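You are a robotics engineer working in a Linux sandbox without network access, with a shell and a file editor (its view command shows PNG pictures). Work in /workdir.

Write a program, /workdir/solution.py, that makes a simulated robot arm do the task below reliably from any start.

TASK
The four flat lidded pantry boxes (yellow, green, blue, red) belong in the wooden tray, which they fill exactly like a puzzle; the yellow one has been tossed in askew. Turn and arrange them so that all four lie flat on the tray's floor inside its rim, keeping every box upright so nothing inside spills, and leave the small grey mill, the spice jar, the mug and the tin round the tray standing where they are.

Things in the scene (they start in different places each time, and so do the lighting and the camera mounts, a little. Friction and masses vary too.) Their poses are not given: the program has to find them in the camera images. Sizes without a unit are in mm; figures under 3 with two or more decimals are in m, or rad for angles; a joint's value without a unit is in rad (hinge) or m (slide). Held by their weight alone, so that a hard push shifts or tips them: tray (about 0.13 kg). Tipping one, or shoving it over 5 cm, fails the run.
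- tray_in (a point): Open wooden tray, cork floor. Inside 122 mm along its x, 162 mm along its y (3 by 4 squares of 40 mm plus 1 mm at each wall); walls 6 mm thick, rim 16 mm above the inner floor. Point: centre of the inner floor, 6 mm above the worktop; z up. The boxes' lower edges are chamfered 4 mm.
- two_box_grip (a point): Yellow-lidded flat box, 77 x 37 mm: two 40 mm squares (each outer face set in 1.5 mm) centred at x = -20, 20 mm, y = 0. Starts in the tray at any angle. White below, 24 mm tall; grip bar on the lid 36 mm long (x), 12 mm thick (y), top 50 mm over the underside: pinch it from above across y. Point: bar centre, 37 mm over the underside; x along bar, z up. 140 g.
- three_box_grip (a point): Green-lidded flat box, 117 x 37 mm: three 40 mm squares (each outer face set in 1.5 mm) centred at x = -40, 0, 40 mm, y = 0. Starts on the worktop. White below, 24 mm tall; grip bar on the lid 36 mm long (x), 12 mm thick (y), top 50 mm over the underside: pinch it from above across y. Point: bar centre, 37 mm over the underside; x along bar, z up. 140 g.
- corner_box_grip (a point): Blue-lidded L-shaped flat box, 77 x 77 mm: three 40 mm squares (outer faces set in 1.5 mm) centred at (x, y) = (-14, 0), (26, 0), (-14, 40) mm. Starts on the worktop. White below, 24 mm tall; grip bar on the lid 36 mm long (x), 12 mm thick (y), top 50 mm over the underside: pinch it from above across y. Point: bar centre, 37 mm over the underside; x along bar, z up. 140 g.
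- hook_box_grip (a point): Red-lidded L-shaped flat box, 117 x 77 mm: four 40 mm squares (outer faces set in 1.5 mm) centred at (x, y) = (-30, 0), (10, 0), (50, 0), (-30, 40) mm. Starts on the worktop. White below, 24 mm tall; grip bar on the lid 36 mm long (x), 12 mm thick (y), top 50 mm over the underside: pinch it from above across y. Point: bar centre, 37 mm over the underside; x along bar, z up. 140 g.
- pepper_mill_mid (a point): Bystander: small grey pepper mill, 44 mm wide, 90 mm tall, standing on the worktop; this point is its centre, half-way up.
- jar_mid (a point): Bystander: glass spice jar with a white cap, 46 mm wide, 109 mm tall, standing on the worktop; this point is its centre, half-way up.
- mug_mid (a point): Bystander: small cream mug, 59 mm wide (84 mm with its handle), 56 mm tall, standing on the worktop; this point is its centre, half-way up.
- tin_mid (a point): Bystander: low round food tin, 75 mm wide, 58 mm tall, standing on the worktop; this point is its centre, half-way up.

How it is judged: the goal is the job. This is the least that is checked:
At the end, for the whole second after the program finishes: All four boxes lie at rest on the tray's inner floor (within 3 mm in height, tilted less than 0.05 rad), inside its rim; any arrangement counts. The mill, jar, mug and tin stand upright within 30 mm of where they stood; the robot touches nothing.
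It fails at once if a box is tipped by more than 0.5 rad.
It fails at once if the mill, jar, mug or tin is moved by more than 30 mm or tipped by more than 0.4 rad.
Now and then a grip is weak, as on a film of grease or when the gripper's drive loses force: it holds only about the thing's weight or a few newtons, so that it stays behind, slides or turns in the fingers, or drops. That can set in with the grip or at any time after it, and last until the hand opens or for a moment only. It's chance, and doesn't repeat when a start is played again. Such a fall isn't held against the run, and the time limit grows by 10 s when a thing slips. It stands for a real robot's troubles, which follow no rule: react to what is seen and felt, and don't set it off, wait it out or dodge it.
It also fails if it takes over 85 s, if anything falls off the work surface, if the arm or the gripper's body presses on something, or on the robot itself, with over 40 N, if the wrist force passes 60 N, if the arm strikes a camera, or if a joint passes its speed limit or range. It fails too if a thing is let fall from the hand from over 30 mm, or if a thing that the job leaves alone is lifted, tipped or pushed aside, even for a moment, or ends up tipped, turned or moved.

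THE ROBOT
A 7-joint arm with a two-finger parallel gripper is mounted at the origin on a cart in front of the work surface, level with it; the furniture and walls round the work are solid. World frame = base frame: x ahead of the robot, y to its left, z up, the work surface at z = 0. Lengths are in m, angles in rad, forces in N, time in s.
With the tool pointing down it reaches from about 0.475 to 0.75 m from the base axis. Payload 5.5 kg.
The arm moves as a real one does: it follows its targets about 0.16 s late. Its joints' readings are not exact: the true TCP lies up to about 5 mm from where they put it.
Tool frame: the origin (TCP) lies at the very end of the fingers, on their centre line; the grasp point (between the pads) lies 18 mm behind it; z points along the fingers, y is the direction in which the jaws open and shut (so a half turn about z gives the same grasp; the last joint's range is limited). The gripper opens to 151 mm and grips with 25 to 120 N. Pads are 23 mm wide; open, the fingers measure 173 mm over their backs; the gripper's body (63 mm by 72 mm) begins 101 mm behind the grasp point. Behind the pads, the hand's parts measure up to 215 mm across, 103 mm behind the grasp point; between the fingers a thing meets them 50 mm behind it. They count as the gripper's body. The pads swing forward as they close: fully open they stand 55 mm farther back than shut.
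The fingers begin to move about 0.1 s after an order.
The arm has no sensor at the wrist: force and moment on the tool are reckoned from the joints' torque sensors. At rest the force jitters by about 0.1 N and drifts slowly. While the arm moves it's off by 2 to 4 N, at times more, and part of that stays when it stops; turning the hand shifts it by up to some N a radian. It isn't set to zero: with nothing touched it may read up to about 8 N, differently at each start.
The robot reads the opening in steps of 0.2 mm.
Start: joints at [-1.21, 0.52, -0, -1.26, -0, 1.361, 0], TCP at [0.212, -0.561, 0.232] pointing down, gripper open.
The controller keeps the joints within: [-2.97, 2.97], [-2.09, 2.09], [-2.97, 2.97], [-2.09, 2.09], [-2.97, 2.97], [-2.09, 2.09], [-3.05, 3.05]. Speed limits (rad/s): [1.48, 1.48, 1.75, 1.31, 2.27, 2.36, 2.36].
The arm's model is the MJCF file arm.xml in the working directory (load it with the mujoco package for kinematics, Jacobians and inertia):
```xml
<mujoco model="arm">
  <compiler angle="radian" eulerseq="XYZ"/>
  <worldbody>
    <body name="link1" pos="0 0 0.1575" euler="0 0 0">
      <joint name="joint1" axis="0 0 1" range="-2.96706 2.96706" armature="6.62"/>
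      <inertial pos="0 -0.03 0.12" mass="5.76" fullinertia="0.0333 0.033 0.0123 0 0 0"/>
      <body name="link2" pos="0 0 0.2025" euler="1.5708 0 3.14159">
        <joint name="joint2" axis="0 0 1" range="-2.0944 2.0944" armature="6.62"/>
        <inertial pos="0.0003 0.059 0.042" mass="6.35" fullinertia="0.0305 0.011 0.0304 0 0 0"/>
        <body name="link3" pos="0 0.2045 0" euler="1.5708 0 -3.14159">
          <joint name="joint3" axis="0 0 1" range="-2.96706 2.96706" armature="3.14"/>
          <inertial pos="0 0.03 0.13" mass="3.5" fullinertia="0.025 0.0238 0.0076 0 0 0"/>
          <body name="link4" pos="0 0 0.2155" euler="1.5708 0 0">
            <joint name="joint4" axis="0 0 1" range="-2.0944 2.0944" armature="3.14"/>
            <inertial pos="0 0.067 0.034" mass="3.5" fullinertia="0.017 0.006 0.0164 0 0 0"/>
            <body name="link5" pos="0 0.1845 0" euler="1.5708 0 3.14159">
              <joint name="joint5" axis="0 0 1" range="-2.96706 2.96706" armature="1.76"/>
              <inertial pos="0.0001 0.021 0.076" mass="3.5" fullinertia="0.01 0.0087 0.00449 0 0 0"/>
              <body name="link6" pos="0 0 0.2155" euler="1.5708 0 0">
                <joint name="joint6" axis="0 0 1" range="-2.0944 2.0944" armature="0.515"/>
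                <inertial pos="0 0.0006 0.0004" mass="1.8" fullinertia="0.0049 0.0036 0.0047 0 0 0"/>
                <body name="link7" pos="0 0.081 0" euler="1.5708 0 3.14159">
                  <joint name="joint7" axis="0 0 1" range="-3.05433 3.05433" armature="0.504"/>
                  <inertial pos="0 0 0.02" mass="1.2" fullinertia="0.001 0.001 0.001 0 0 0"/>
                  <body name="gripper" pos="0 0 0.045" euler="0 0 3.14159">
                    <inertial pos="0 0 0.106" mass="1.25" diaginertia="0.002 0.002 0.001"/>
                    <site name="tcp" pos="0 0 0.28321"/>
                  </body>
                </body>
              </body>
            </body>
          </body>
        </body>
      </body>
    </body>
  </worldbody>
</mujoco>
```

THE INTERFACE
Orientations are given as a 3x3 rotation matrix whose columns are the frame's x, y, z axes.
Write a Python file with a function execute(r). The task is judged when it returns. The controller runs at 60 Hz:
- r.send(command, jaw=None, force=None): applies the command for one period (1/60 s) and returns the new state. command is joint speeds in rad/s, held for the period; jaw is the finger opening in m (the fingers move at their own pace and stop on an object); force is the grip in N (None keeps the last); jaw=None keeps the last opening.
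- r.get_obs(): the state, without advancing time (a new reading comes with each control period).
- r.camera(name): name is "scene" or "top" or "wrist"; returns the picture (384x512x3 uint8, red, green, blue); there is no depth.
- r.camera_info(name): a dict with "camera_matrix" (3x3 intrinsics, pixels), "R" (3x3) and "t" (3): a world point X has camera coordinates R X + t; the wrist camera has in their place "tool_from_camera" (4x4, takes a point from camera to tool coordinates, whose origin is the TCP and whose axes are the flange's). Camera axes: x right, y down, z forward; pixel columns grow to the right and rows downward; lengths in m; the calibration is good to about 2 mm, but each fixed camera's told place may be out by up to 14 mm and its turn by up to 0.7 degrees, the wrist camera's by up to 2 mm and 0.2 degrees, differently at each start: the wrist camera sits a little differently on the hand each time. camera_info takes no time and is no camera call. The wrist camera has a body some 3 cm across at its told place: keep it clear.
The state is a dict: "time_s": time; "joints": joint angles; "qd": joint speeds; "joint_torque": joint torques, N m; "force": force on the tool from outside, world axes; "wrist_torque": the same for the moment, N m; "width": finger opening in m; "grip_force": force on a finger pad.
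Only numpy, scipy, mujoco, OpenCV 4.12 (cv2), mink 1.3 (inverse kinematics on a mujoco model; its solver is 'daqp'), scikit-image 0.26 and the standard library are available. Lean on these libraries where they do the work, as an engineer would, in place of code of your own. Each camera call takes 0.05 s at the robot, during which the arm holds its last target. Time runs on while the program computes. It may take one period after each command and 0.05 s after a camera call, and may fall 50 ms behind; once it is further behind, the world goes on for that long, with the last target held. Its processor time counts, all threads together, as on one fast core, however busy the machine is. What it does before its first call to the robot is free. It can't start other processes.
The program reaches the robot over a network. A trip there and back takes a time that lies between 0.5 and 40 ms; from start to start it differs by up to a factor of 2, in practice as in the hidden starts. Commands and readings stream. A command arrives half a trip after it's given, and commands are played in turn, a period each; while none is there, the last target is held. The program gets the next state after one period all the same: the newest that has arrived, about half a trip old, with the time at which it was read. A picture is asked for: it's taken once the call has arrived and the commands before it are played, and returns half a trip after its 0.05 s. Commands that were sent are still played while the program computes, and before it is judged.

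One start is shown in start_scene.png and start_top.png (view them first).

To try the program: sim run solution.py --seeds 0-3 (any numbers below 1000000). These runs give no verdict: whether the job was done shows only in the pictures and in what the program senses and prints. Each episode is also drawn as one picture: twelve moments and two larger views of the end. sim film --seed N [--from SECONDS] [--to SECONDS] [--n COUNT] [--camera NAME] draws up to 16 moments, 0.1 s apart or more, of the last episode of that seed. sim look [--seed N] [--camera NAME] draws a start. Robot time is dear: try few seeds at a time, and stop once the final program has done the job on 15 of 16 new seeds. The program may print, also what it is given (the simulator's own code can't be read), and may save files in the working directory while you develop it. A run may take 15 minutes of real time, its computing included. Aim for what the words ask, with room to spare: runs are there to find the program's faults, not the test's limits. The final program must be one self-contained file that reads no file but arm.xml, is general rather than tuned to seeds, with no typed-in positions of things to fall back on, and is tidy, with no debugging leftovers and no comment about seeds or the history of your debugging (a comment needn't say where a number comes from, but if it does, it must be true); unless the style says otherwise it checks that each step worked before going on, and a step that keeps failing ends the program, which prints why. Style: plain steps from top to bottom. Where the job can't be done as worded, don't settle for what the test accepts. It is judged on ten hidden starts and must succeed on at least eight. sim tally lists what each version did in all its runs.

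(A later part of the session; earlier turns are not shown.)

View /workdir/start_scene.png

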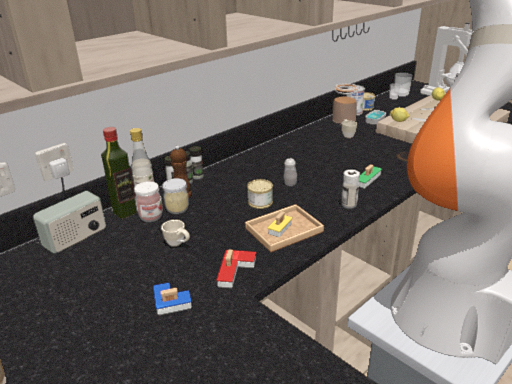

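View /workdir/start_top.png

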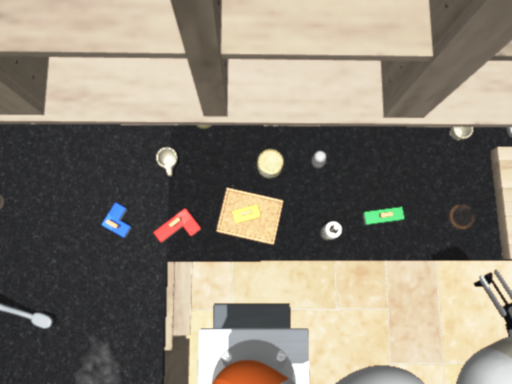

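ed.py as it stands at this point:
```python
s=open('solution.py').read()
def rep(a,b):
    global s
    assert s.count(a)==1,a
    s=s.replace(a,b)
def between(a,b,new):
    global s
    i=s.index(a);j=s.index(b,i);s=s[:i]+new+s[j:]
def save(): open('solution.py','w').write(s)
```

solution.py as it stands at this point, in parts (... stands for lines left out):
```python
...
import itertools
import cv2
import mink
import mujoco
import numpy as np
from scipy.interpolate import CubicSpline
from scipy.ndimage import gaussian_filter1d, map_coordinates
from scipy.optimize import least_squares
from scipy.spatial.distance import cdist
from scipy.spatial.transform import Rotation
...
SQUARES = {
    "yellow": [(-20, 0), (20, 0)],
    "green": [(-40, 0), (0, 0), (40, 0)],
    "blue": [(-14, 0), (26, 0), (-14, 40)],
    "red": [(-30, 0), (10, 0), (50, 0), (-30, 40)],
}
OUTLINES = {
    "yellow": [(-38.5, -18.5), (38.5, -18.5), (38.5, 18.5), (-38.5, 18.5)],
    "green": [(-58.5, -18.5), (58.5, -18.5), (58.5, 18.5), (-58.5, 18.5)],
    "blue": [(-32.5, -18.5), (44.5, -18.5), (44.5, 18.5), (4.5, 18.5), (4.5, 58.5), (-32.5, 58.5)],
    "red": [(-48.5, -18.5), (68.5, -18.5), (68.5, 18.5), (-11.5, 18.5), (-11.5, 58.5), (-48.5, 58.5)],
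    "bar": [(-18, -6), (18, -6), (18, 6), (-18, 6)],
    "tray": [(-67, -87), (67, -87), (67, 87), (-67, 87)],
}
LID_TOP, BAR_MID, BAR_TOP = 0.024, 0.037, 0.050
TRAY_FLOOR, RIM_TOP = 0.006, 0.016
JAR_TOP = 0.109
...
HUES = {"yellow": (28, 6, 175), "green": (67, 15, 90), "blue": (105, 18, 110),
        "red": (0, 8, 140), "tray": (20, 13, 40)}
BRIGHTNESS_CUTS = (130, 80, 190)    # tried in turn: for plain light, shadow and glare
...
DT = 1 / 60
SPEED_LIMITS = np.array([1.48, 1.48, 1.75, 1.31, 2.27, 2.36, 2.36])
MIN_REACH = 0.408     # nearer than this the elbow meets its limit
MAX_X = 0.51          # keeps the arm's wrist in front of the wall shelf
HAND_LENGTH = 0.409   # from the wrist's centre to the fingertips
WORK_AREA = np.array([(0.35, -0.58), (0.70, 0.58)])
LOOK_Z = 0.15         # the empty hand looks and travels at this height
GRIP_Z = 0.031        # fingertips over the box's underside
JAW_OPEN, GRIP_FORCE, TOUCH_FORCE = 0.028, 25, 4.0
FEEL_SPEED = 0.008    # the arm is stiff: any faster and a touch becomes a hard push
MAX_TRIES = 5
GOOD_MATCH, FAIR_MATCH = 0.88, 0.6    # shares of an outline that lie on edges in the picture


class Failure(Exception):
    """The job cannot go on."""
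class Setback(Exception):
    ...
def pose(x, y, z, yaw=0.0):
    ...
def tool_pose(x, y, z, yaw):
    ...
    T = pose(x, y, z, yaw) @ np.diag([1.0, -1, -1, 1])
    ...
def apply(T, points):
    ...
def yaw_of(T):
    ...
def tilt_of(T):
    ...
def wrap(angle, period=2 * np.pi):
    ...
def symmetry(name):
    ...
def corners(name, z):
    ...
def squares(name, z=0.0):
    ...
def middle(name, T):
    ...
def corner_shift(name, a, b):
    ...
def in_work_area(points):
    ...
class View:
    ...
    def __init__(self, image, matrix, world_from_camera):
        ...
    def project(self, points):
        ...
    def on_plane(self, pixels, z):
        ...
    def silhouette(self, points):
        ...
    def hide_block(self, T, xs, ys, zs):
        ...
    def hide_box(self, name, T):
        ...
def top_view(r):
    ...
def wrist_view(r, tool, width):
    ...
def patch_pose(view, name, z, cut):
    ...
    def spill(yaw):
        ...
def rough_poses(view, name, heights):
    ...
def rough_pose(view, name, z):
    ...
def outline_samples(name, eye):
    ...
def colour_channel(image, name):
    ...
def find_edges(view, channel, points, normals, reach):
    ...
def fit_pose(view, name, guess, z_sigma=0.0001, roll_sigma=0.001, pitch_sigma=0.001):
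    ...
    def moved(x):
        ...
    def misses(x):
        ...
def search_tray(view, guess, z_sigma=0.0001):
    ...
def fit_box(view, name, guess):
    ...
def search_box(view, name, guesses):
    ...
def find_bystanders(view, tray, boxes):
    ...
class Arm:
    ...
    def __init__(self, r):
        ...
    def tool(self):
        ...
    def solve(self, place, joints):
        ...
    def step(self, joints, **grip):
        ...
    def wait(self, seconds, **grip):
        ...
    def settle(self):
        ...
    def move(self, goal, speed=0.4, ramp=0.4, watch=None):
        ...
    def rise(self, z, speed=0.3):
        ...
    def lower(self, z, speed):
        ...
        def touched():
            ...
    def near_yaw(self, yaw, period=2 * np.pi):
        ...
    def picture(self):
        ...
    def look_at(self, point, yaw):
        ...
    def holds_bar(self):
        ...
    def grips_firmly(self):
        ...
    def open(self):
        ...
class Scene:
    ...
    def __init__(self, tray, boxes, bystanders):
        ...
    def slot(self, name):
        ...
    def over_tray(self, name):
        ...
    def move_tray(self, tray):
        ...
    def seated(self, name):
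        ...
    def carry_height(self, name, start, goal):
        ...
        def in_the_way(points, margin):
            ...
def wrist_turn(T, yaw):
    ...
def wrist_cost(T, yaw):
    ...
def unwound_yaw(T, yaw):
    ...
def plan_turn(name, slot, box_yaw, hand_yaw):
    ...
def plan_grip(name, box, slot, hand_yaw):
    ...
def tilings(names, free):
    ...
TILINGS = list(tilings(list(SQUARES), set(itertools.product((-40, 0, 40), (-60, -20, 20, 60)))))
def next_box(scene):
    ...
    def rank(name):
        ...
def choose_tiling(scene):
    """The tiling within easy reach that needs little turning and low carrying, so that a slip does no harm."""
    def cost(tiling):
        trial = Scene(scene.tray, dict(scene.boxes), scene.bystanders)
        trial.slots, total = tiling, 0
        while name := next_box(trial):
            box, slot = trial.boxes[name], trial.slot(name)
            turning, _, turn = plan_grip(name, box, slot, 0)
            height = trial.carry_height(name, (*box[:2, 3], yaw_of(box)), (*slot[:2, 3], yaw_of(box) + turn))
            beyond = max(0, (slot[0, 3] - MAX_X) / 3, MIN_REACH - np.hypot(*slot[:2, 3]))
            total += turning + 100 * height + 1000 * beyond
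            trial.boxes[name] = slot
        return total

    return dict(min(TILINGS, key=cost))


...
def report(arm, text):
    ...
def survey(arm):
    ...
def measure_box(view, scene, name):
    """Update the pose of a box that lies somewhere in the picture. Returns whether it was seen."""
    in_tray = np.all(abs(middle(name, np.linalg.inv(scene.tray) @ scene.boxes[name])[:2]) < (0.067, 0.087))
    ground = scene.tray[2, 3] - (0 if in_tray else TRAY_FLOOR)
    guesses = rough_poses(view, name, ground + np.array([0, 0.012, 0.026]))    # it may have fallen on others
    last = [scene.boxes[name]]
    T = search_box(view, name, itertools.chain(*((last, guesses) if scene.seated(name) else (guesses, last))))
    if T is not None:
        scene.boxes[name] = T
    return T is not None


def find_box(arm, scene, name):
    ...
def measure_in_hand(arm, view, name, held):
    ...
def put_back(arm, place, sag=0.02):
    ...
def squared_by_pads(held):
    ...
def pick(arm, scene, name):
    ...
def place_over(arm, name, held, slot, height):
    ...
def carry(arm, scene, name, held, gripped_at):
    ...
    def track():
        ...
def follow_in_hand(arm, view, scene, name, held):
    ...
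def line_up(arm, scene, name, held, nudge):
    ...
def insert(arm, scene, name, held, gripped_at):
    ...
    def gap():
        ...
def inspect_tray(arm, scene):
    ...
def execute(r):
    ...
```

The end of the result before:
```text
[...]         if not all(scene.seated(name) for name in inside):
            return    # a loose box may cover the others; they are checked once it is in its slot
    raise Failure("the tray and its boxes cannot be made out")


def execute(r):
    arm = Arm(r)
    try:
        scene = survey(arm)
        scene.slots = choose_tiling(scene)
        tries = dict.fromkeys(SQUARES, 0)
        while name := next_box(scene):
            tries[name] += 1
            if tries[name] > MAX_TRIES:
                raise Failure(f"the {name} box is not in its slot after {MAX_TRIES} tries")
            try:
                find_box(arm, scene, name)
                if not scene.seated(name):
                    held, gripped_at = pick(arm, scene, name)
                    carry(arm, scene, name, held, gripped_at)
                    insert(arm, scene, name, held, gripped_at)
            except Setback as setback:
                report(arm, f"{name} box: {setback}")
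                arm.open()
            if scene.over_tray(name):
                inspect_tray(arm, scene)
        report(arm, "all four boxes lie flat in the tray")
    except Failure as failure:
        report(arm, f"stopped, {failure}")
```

```bash
cd /workdir; python3 - <<'E'
from ed import *
between("    guesses = rough_poses(view, name, ground","    if T is not None:\n        scene.boxes",'''    fresh = rough_poses(view, name, ground + np.array([0, 0.012, 0.026]))    # it may have fallen on others
    last = [scene.boxes[name]]
    guesses = itertools.chain(last, fresh) if scene.seated(name) else itertools.chain(fresh, last)
    T = search_box(view, name, guesses)
''')
rep("so that a slip does no harm.","which keeps any fall short.")
rep("FEEL_SPEED = 0.008    # the arm is stiff: any faster and a touch becomes a hard push","FEEL_SPEED = 0.008    # slow, because the arm is stiff and a touch soon becomes a hard push")
save()
E
sim run solution.py --seeds 100-107 | tee o1.txt
cat > ends.py <<'E'
import re,sys,cv2,numpy as np
I=[cv2.resize(cv2.imread(p)[675:],None,fx=.8,fy=.8,interpolation=cv2.INTER_AREA) for p in re.findall(r'picture: (\S+)',open(sys.argv[1]).read())]
cv2.imwrite('m.png',np.vstack([np.hstack(I[i:i+2]) for i in range(0,len(I),2)]))
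E
python3 ends.py o1.txt
```

View /workdir/m.png

```text
seed 100: ran (68.48 s, 0.24 s of it while the program computed)
  peaks (forces smoothed over 0.04 s; joint_speed as a share of its limit): {'wrist_N': 17.48, 'joint_speed': 0.7}
  printed:
    7.1 s: yellow box: it stayed behind when the hand rose
    67.0 s: all four boxes lie flat in the tray
seed 101: ran (59.53 s, 0.23 s of it while the program computed)
  peaks (forces smoothed over 0.04 s; joint_speed as a share of its limit): {'wrist_N': 17.84, 'joint_speed': 0.73}
  printed:
    58.1 s: all four boxes lie flat in the tray
seed 102: ran (61.84 s, 0.25 s of it while the program computed)
  peaks (forces smoothed over 0.04 s; joint_speed as a share of its limit): {'wrist_N': 17.35, 'joint_speed': 0.73}
  printed:
    60.4 s: all four boxes lie flat in the tray
seed 103: ran (62.02 s, 0.24 s of it while the program computed)
  peaks (forces smoothed over 0.04 s; joint_speed as a share of its limit): {'wrist_N': 19.58, 'joint_speed': 0.74}
  printed:
    60.5 s: all four boxes lie flat in the tray
seed 104: ran (56.03 s, 0.28 s of it while the program computed)
  peaks (forces smoothed over 0.04 s; joint_speed as a share of its limit): {'wrist_N': 19.5, 'joint_speed': 0.61}
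  printed:
    54.6 s: all four boxes lie flat in the tray
seed 105: ran (69.53 s, 0.23 s of it while the program computed)
  peaks (forces smoothed over 0.04 s; joint_speed as a share of its limit): {'wrist_N': 19.06, 'joint_speed': 0.74}
  printed:
    21.3 s: blue box: it stayed behind when the hand rose
    26.6 s: blue box: it stayed behind when the hand rose
    68.0 s: all four boxes lie flat in the tray
seed 106: ran (65.15 s, 0.23 s of it while the program computed)
  peaks (forces smoothed over 0.04 s; joint_speed as a share of its limit): {'wrist_N': 18.38, 'joint_speed': 0.74}
  printed:
    49.3 s: red box: it stayed behind when the hand rose
    63.7 s: all four boxes lie flat in the tray
seed 107: ran (60.94 s, 0.23 s of it while the program computed)
  peaks (forces smoothed over 0.04 s; joint_speed as a share of its limit): {'wrist_N': 18.0, 'joint_speed': 0.73}
  printed:
    59.5 s: all four boxes lie flat in the tray
seed 100 drawn, picture: /workdir/pics/film_37_100.png
seed 101 drawn, picture: /workdir/pics/film_37_101.png
seed 102 drawn, picture: /workdir/pics/film_37_102.png
seed 103 drawn, picture: /workdir/pics/film_37_103.png
seed 104 drawn, picture: /workdir/pics/film_37_104.png
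seed 105 drawn, picture: /workdir/pics/film_37_105.png
seed 106 drawn, picture: /workdir/pics/film_37_106.png
seed 107 drawn, picture: /workdir/pics/film_37_107.png
8 run
```

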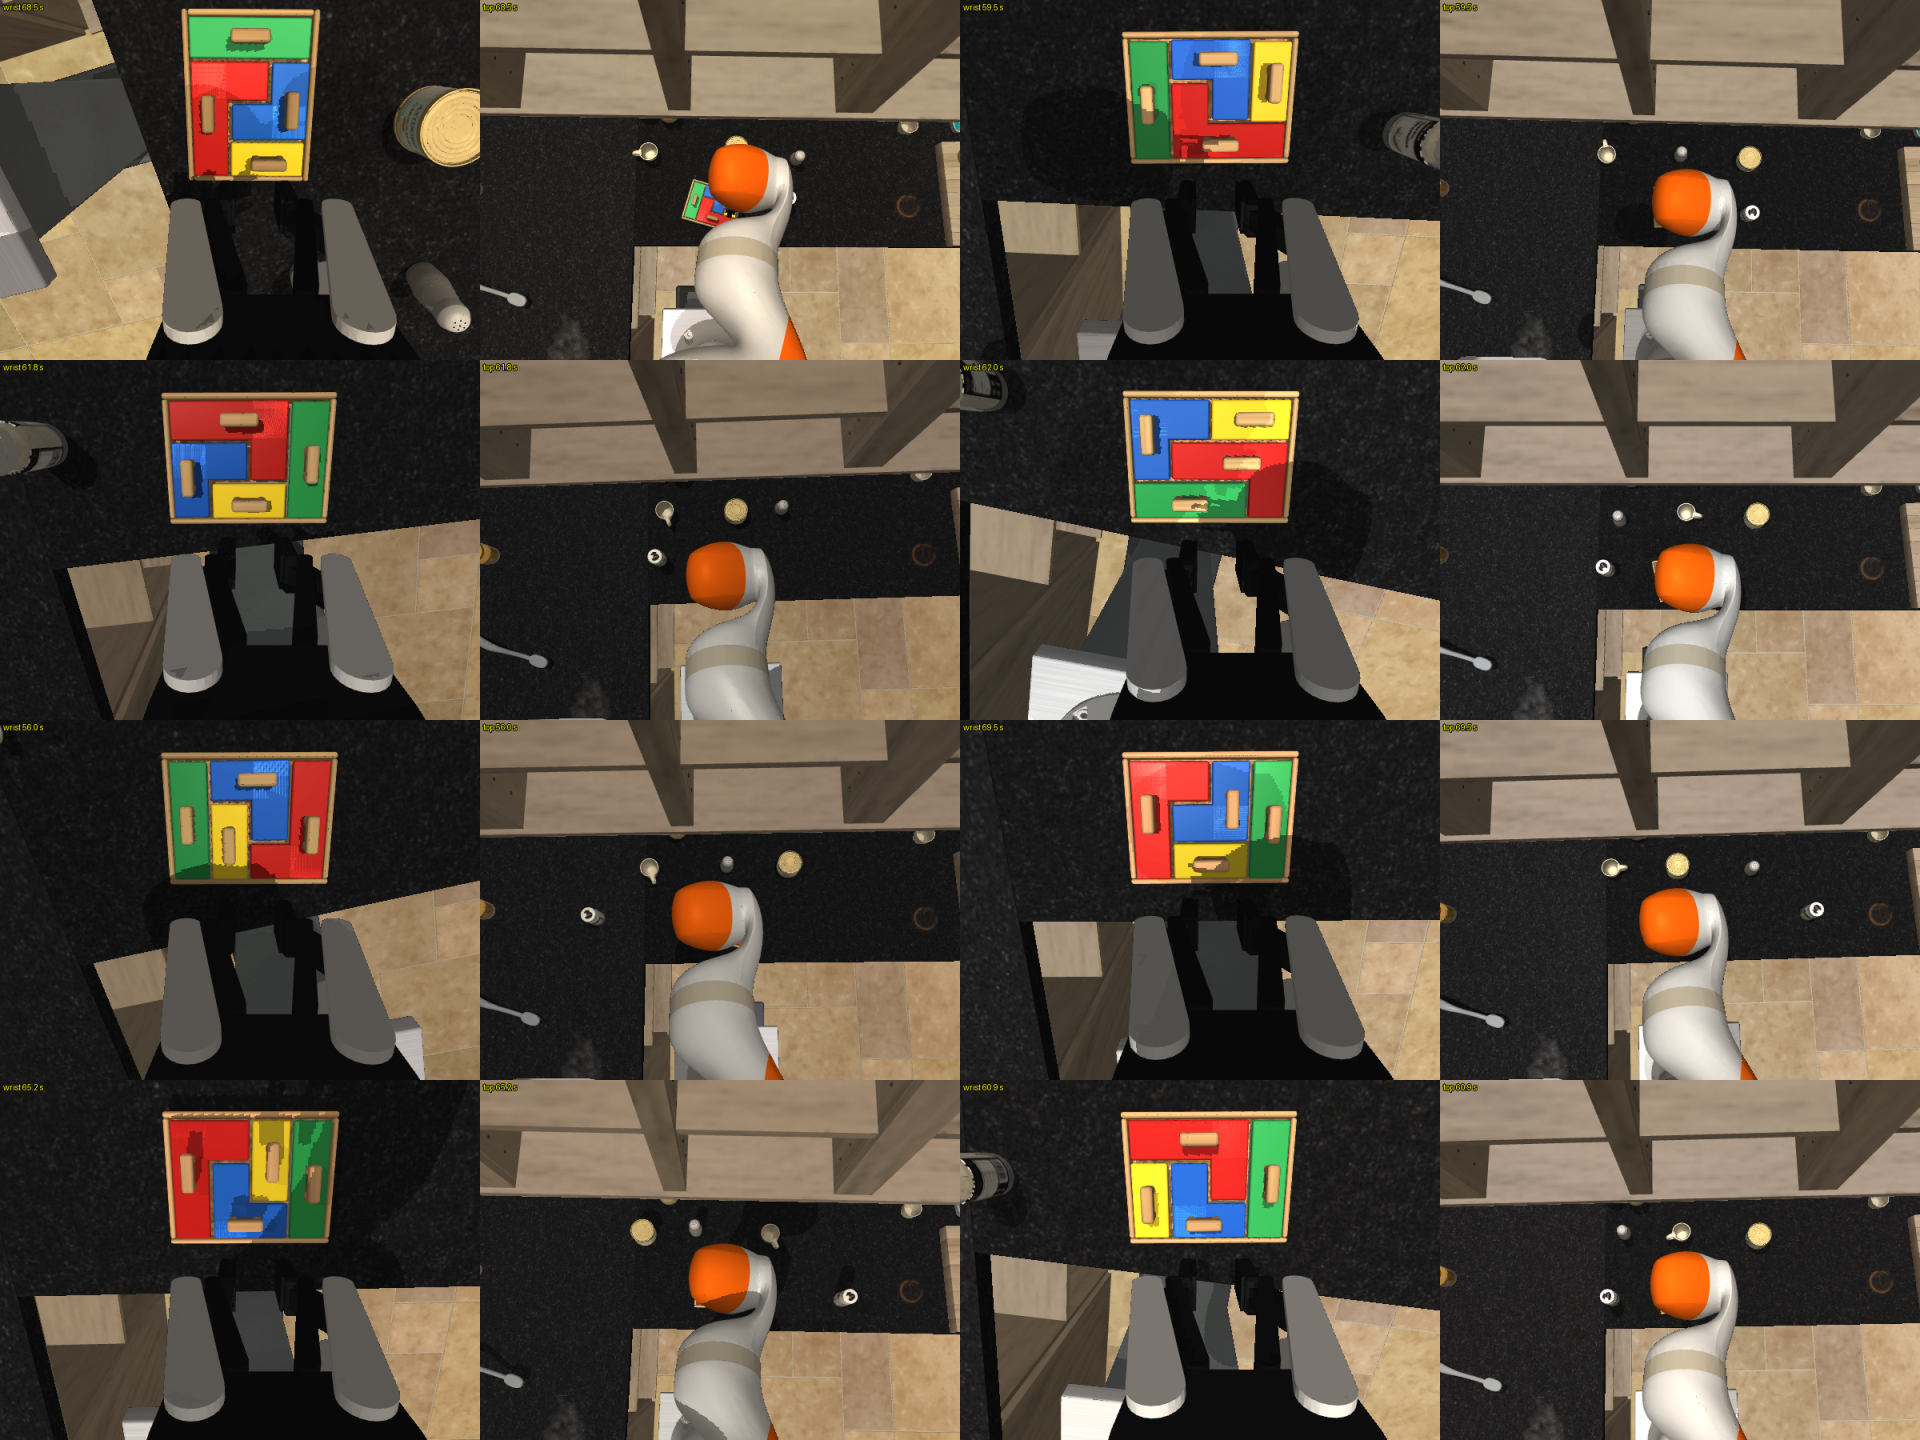

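```bash
cd /workdir; sim run solution.py --seeds 108-115 | tee o2.txt | grep -v drawn; python3 ends.py o2.txt; python3 -c "
import re,cv2,numpy as np
o=[]
for p in re.findall(r'picture: (\S+)',open('o1.txt').read()+open('o2.txt').read()):
    i=cv2.imread(p);a=i[:225,:300].copy();b=i[450:675,900:];a[cv2.absdiff(a,b).max(2)>30]=(255,0,255);o.append(cv2.resize(a[70:190,70:235],None,fx=3,fy=3,interpolation=0))
cv2.imwrite('m0.png',np.vstack([np.hstack(o[i:i+4]) for i in (0,4,8,12)]))"; sim tally | tail -8
```

View /workdir/m.png

View /workdir/m0.png

```text
seed 108: ran (58.88 s, 0.24 s of it while the program computed)
  peaks (forces smoothed over 0.04 s; joint_speed as a share of its limit): {'wrist_N': 17.51, 'joint_speed': 0.73}
  printed:
    57.4 s: all four boxes lie flat in the tray
seed 109: ran (60.55 s, 0.24 s of it while the program computed)
  peaks (forces smoothed over 0.04 s; joint_speed as a share of its limit): {'wrist_N': 20.29, 'joint_speed': 0.74}
  printed:
    59.1 s: all four boxes lie flat in the tray
seed 110: ran (60.88 s, 0.23 s of it while the program computed)
  peaks (forces smoothed over 0.04 s; joint_speed as a share of its limit): {'wrist_N': 17.96, 'joint_speed': 0.75}
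  printed:
    59.4 s: all four boxes lie flat in the tray
seed 111: ran (75.83 s, 0.57 s of it while the program computed)
  peaks (forces smoothed over 0.04 s; joint_speed as a share of its limit): {'wrist_N': 18.84, 'joint_speed': 0.74}
  printed:
    7.1 s: yellow box: it stayed behind when the hand rose
    14.4 s: yellow box: it dropped from the fingers
    74.4 s: all four boxes lie flat in the tray
seed 112: ran (60.19 s, 0.23 s of it while the program computed)
  peaks (forces smoothed over 0.04 s; joint_speed as a share of its limit): {'wrist_N': 24.49, 'joint_speed': 0.74}
  printed:
    19.8 s: red box: the grip is weak, gripping again
    58.7 s: all four boxes lie flat in the tray
seed 113: ran (64.27 s, 0.22 s of it while the program computed)
  peaks (forces smoothed over 0.04 s; joint_speed as a share of its limit): {'wrist_N': 22.45, 'joint_speed': 0.74}
  printed:
    49.4 s: blue box: the grip is weak, gripping again
    62.8 s: all four boxes lie flat in the tray
seed 114: ran (58.98 s, 0.23 s of it while the program computed)
  peaks (forces smoothed over 0.04 s; joint_speed as a share of its limit): {'wrist_N': 17.05, 'joint_speed': 0.74}
  printed:
    33.0 s: blue box: the grip is weak, gripping again
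    57.5 s: all four boxes lie flat in the tray
seed 115: ran (64.35 s, 2.63 s of it while the program computed)
  peaks (forces smoothed over 0.04 s; joint_speed as a share of its limit): {'wrist_N': 28.32, 'joint_speed': 0.74}
  printed:
    62.9 s: all four boxes lie flat in the tray
8 run
version 8, dev.py: 6 runs, on seeds 3-8; peak wrist force 20 N, highest fall 85 mm, largest shift of a thing to be left alone 0 mm
version 9, dev.py: 3 runs, on seeds 6-8; peak wrist force 22 N, highest fall 32 mm, largest shift of a thing to be left alone 0 mm
version 10, dev.py: 1 runs, on seeds 6; peak wrist force 32 N, highest fall 9 mm, largest shift of a thing to be left alone 0 mm
version 11, dev.py: 3 runs, on seeds 9-11; peak wrist force 20 N, highest fall 37 mm, largest shift of a thing to be left alone 0 mm
version 12, dev.py: 1 runs, on seeds 9; peak wrist force 18 N, highest fall 2 mm, largest shift of a thing to be left alone 0 mm
version 13, dev.py: 3 runs, on seeds 6,12-13; peak wrist force 20 N, highest fall 11 mm, largest shift of a thing to be left alone 0 mm
version 14, dev.py: 1 runs, on seeds 9; peak wrist force 18 N, highest fall 2 mm, largest shift of a thing to be left alone 0 mm
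version 15, solution.py as it stands: 16 runs, on seeds 100-115; peak wrist force 28 N, highest fall 8 mm, largest shift of a thing to be left alone 0 mm
```

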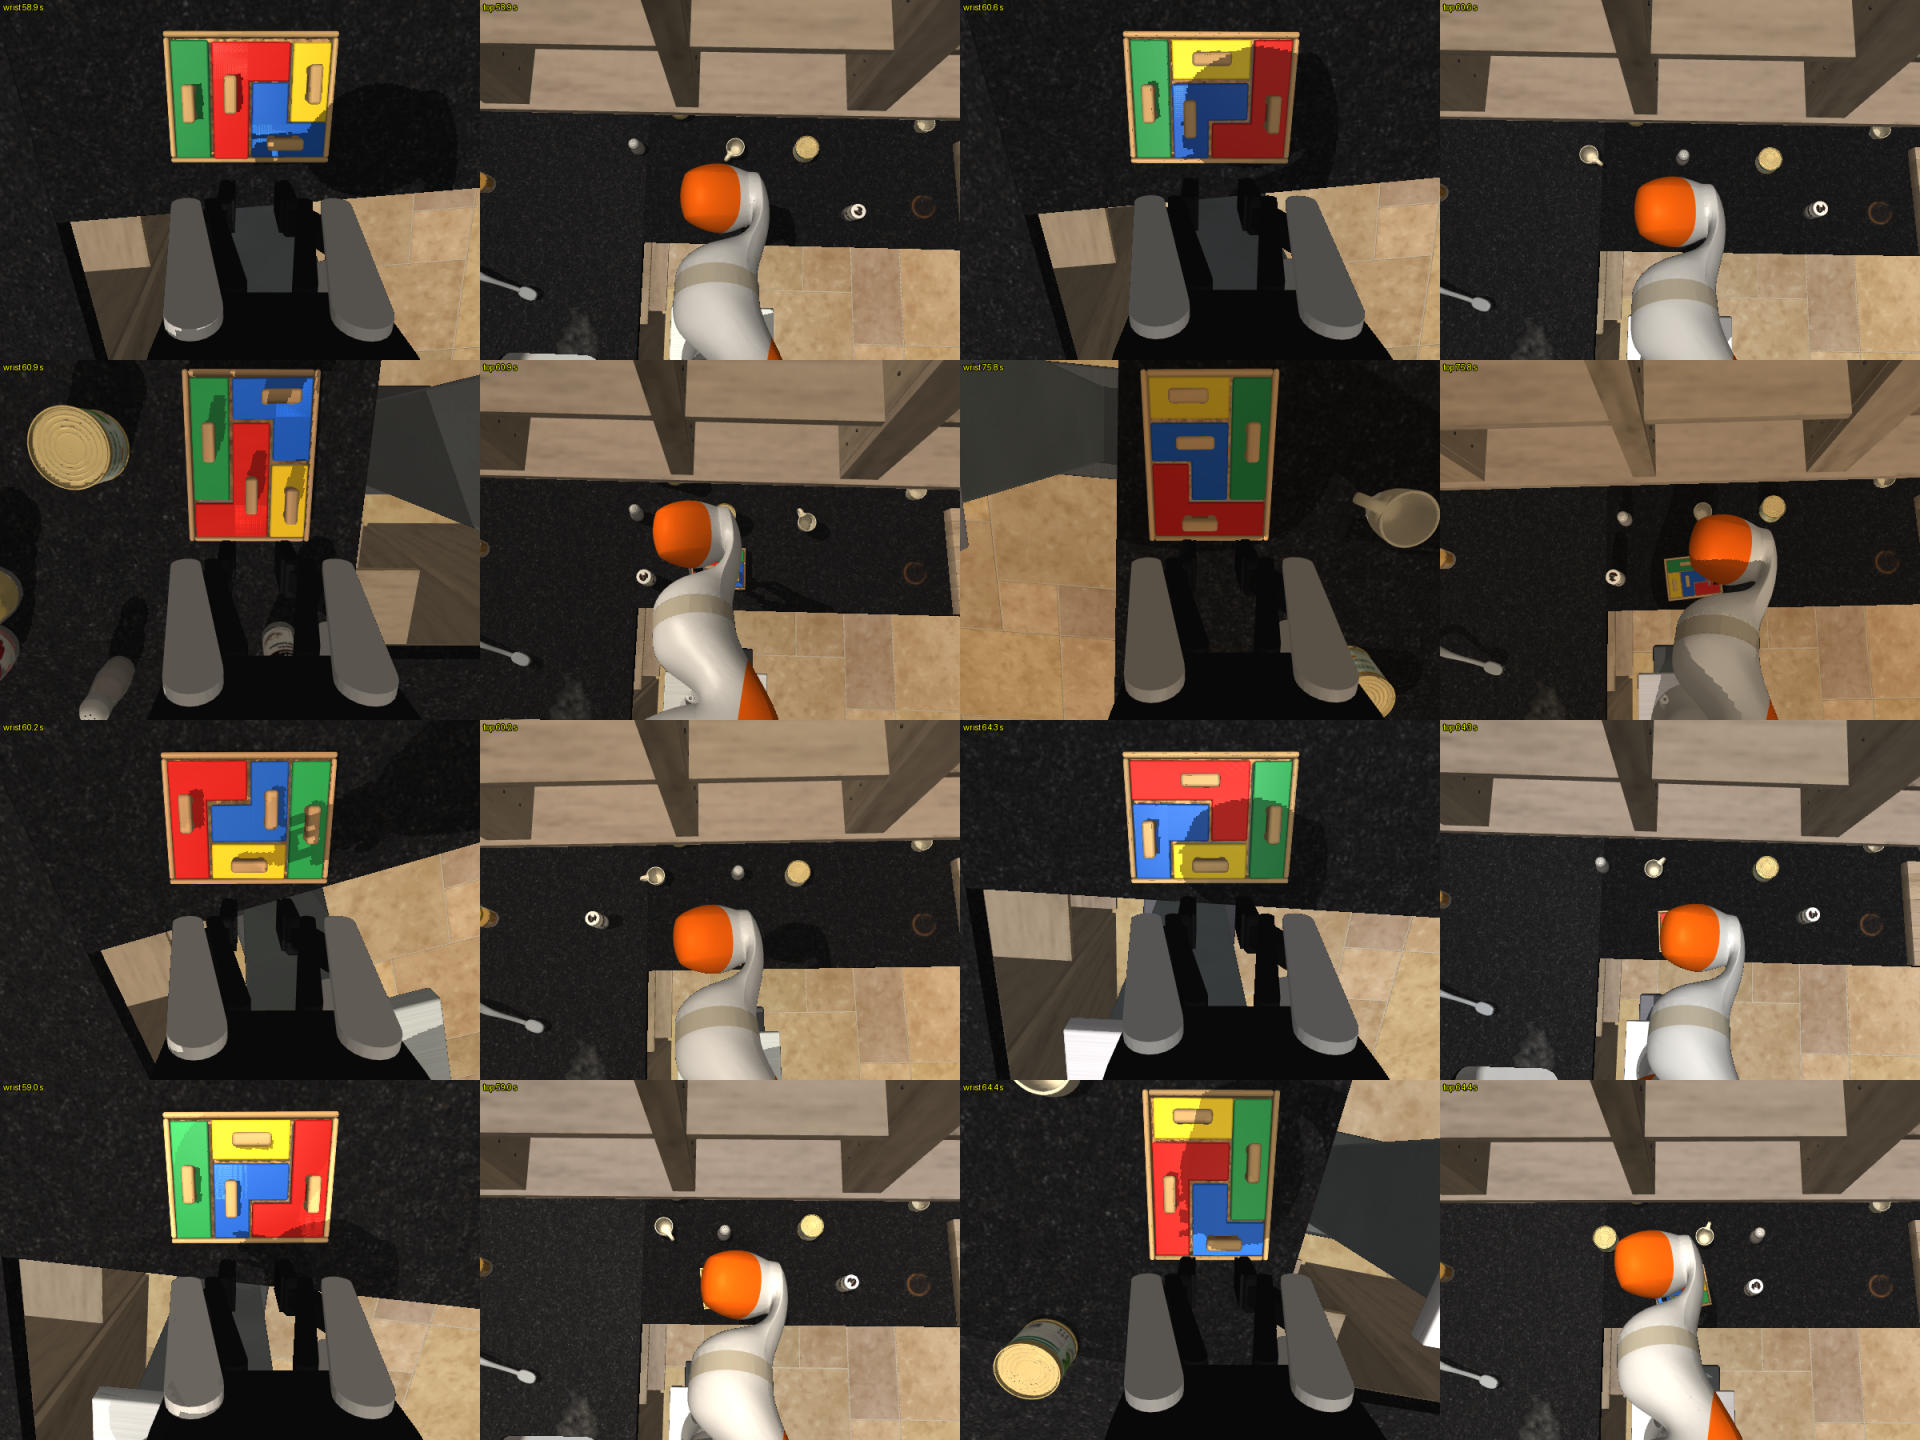

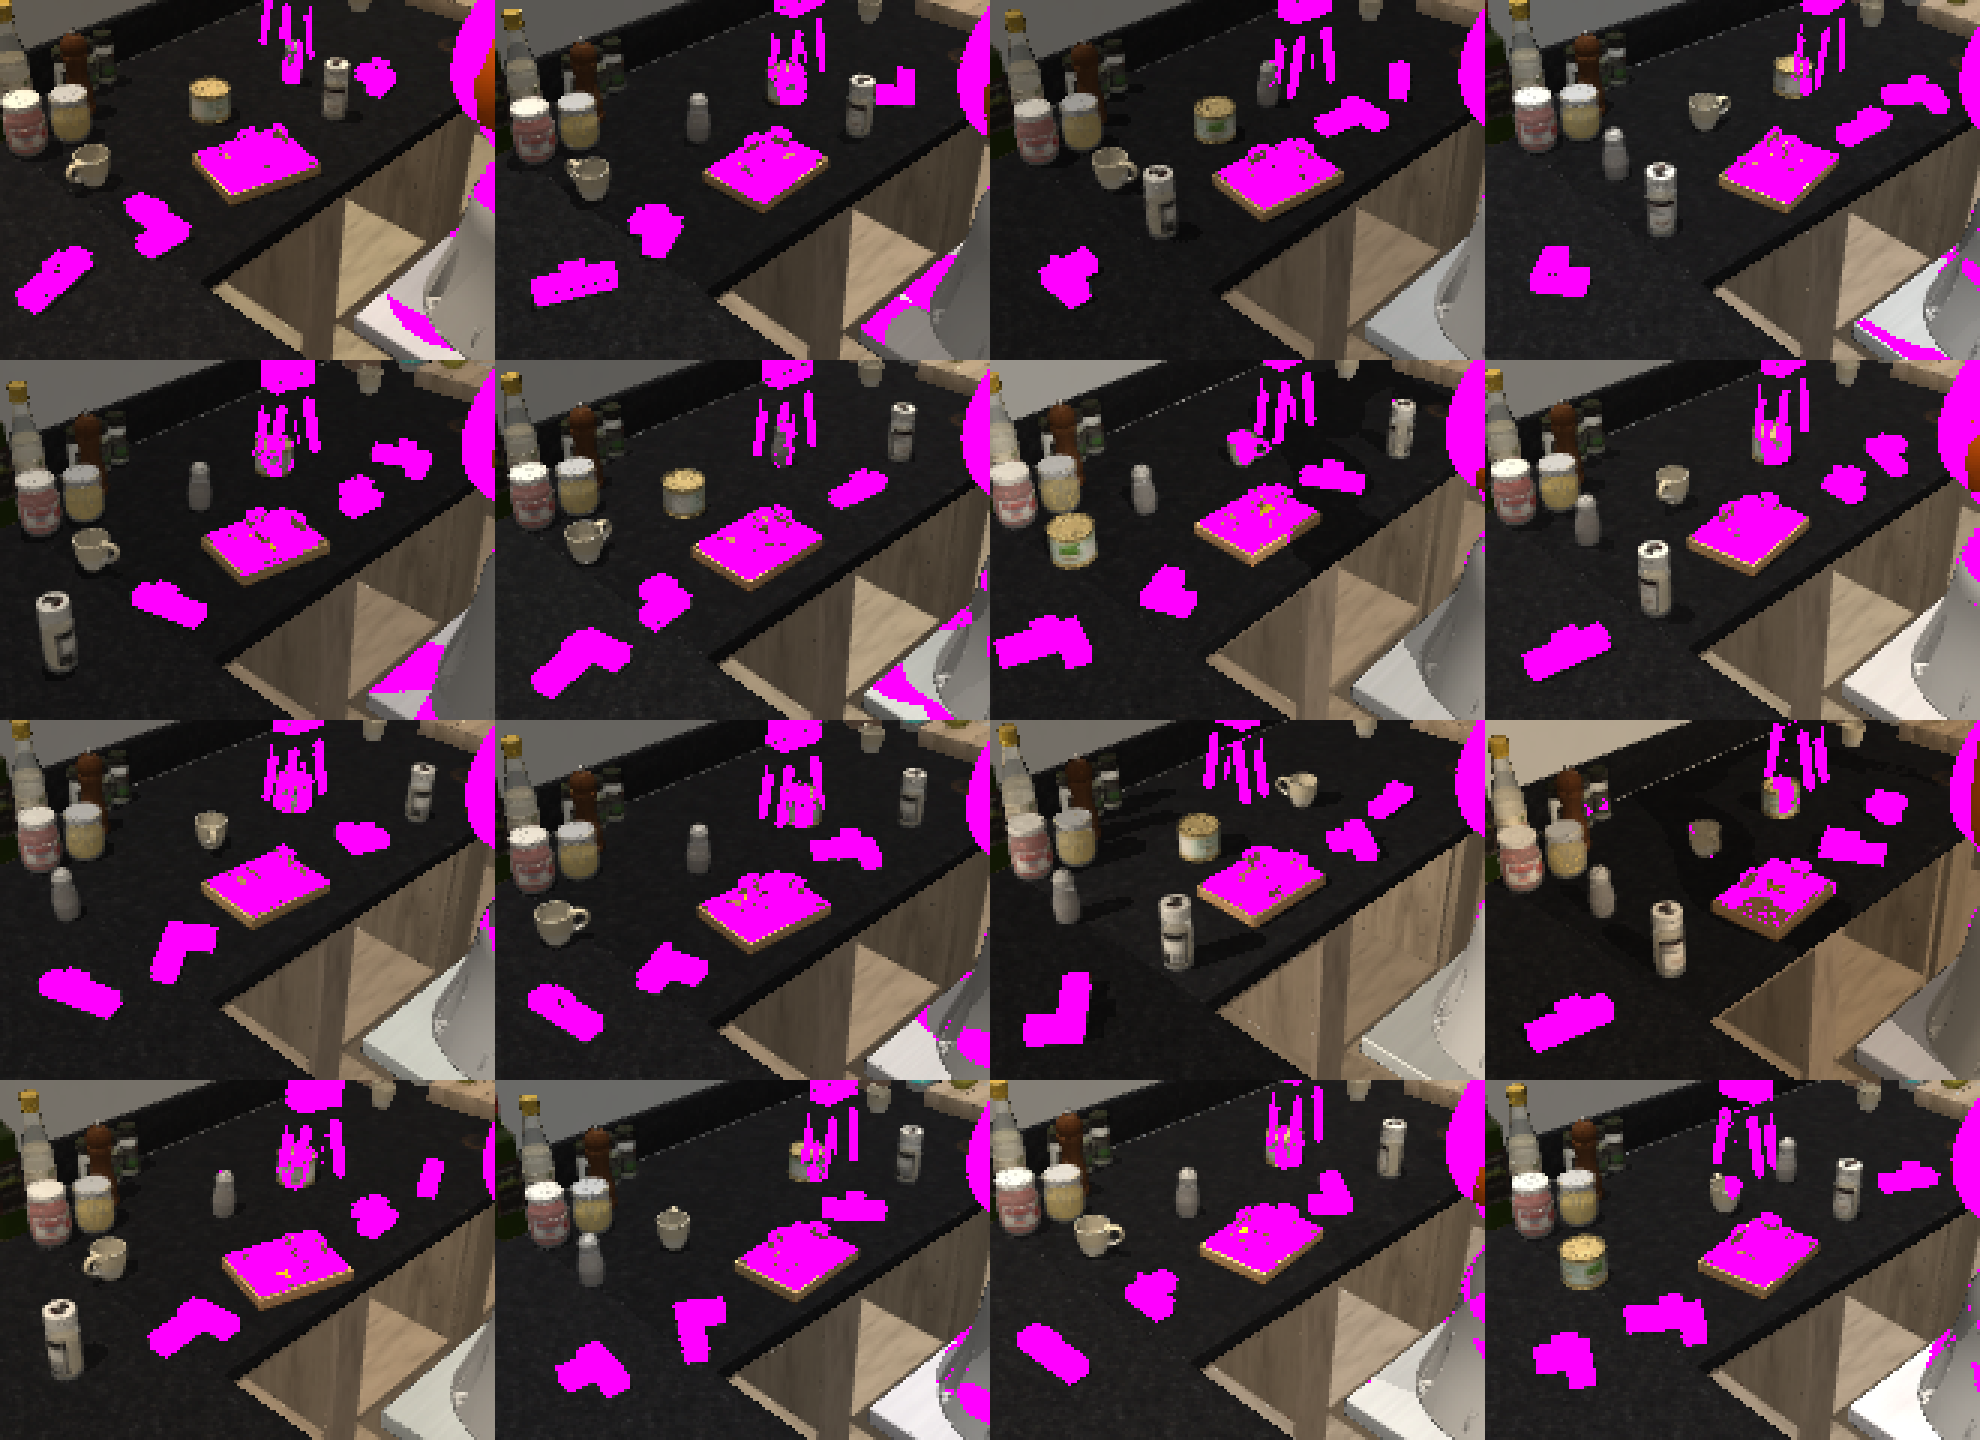

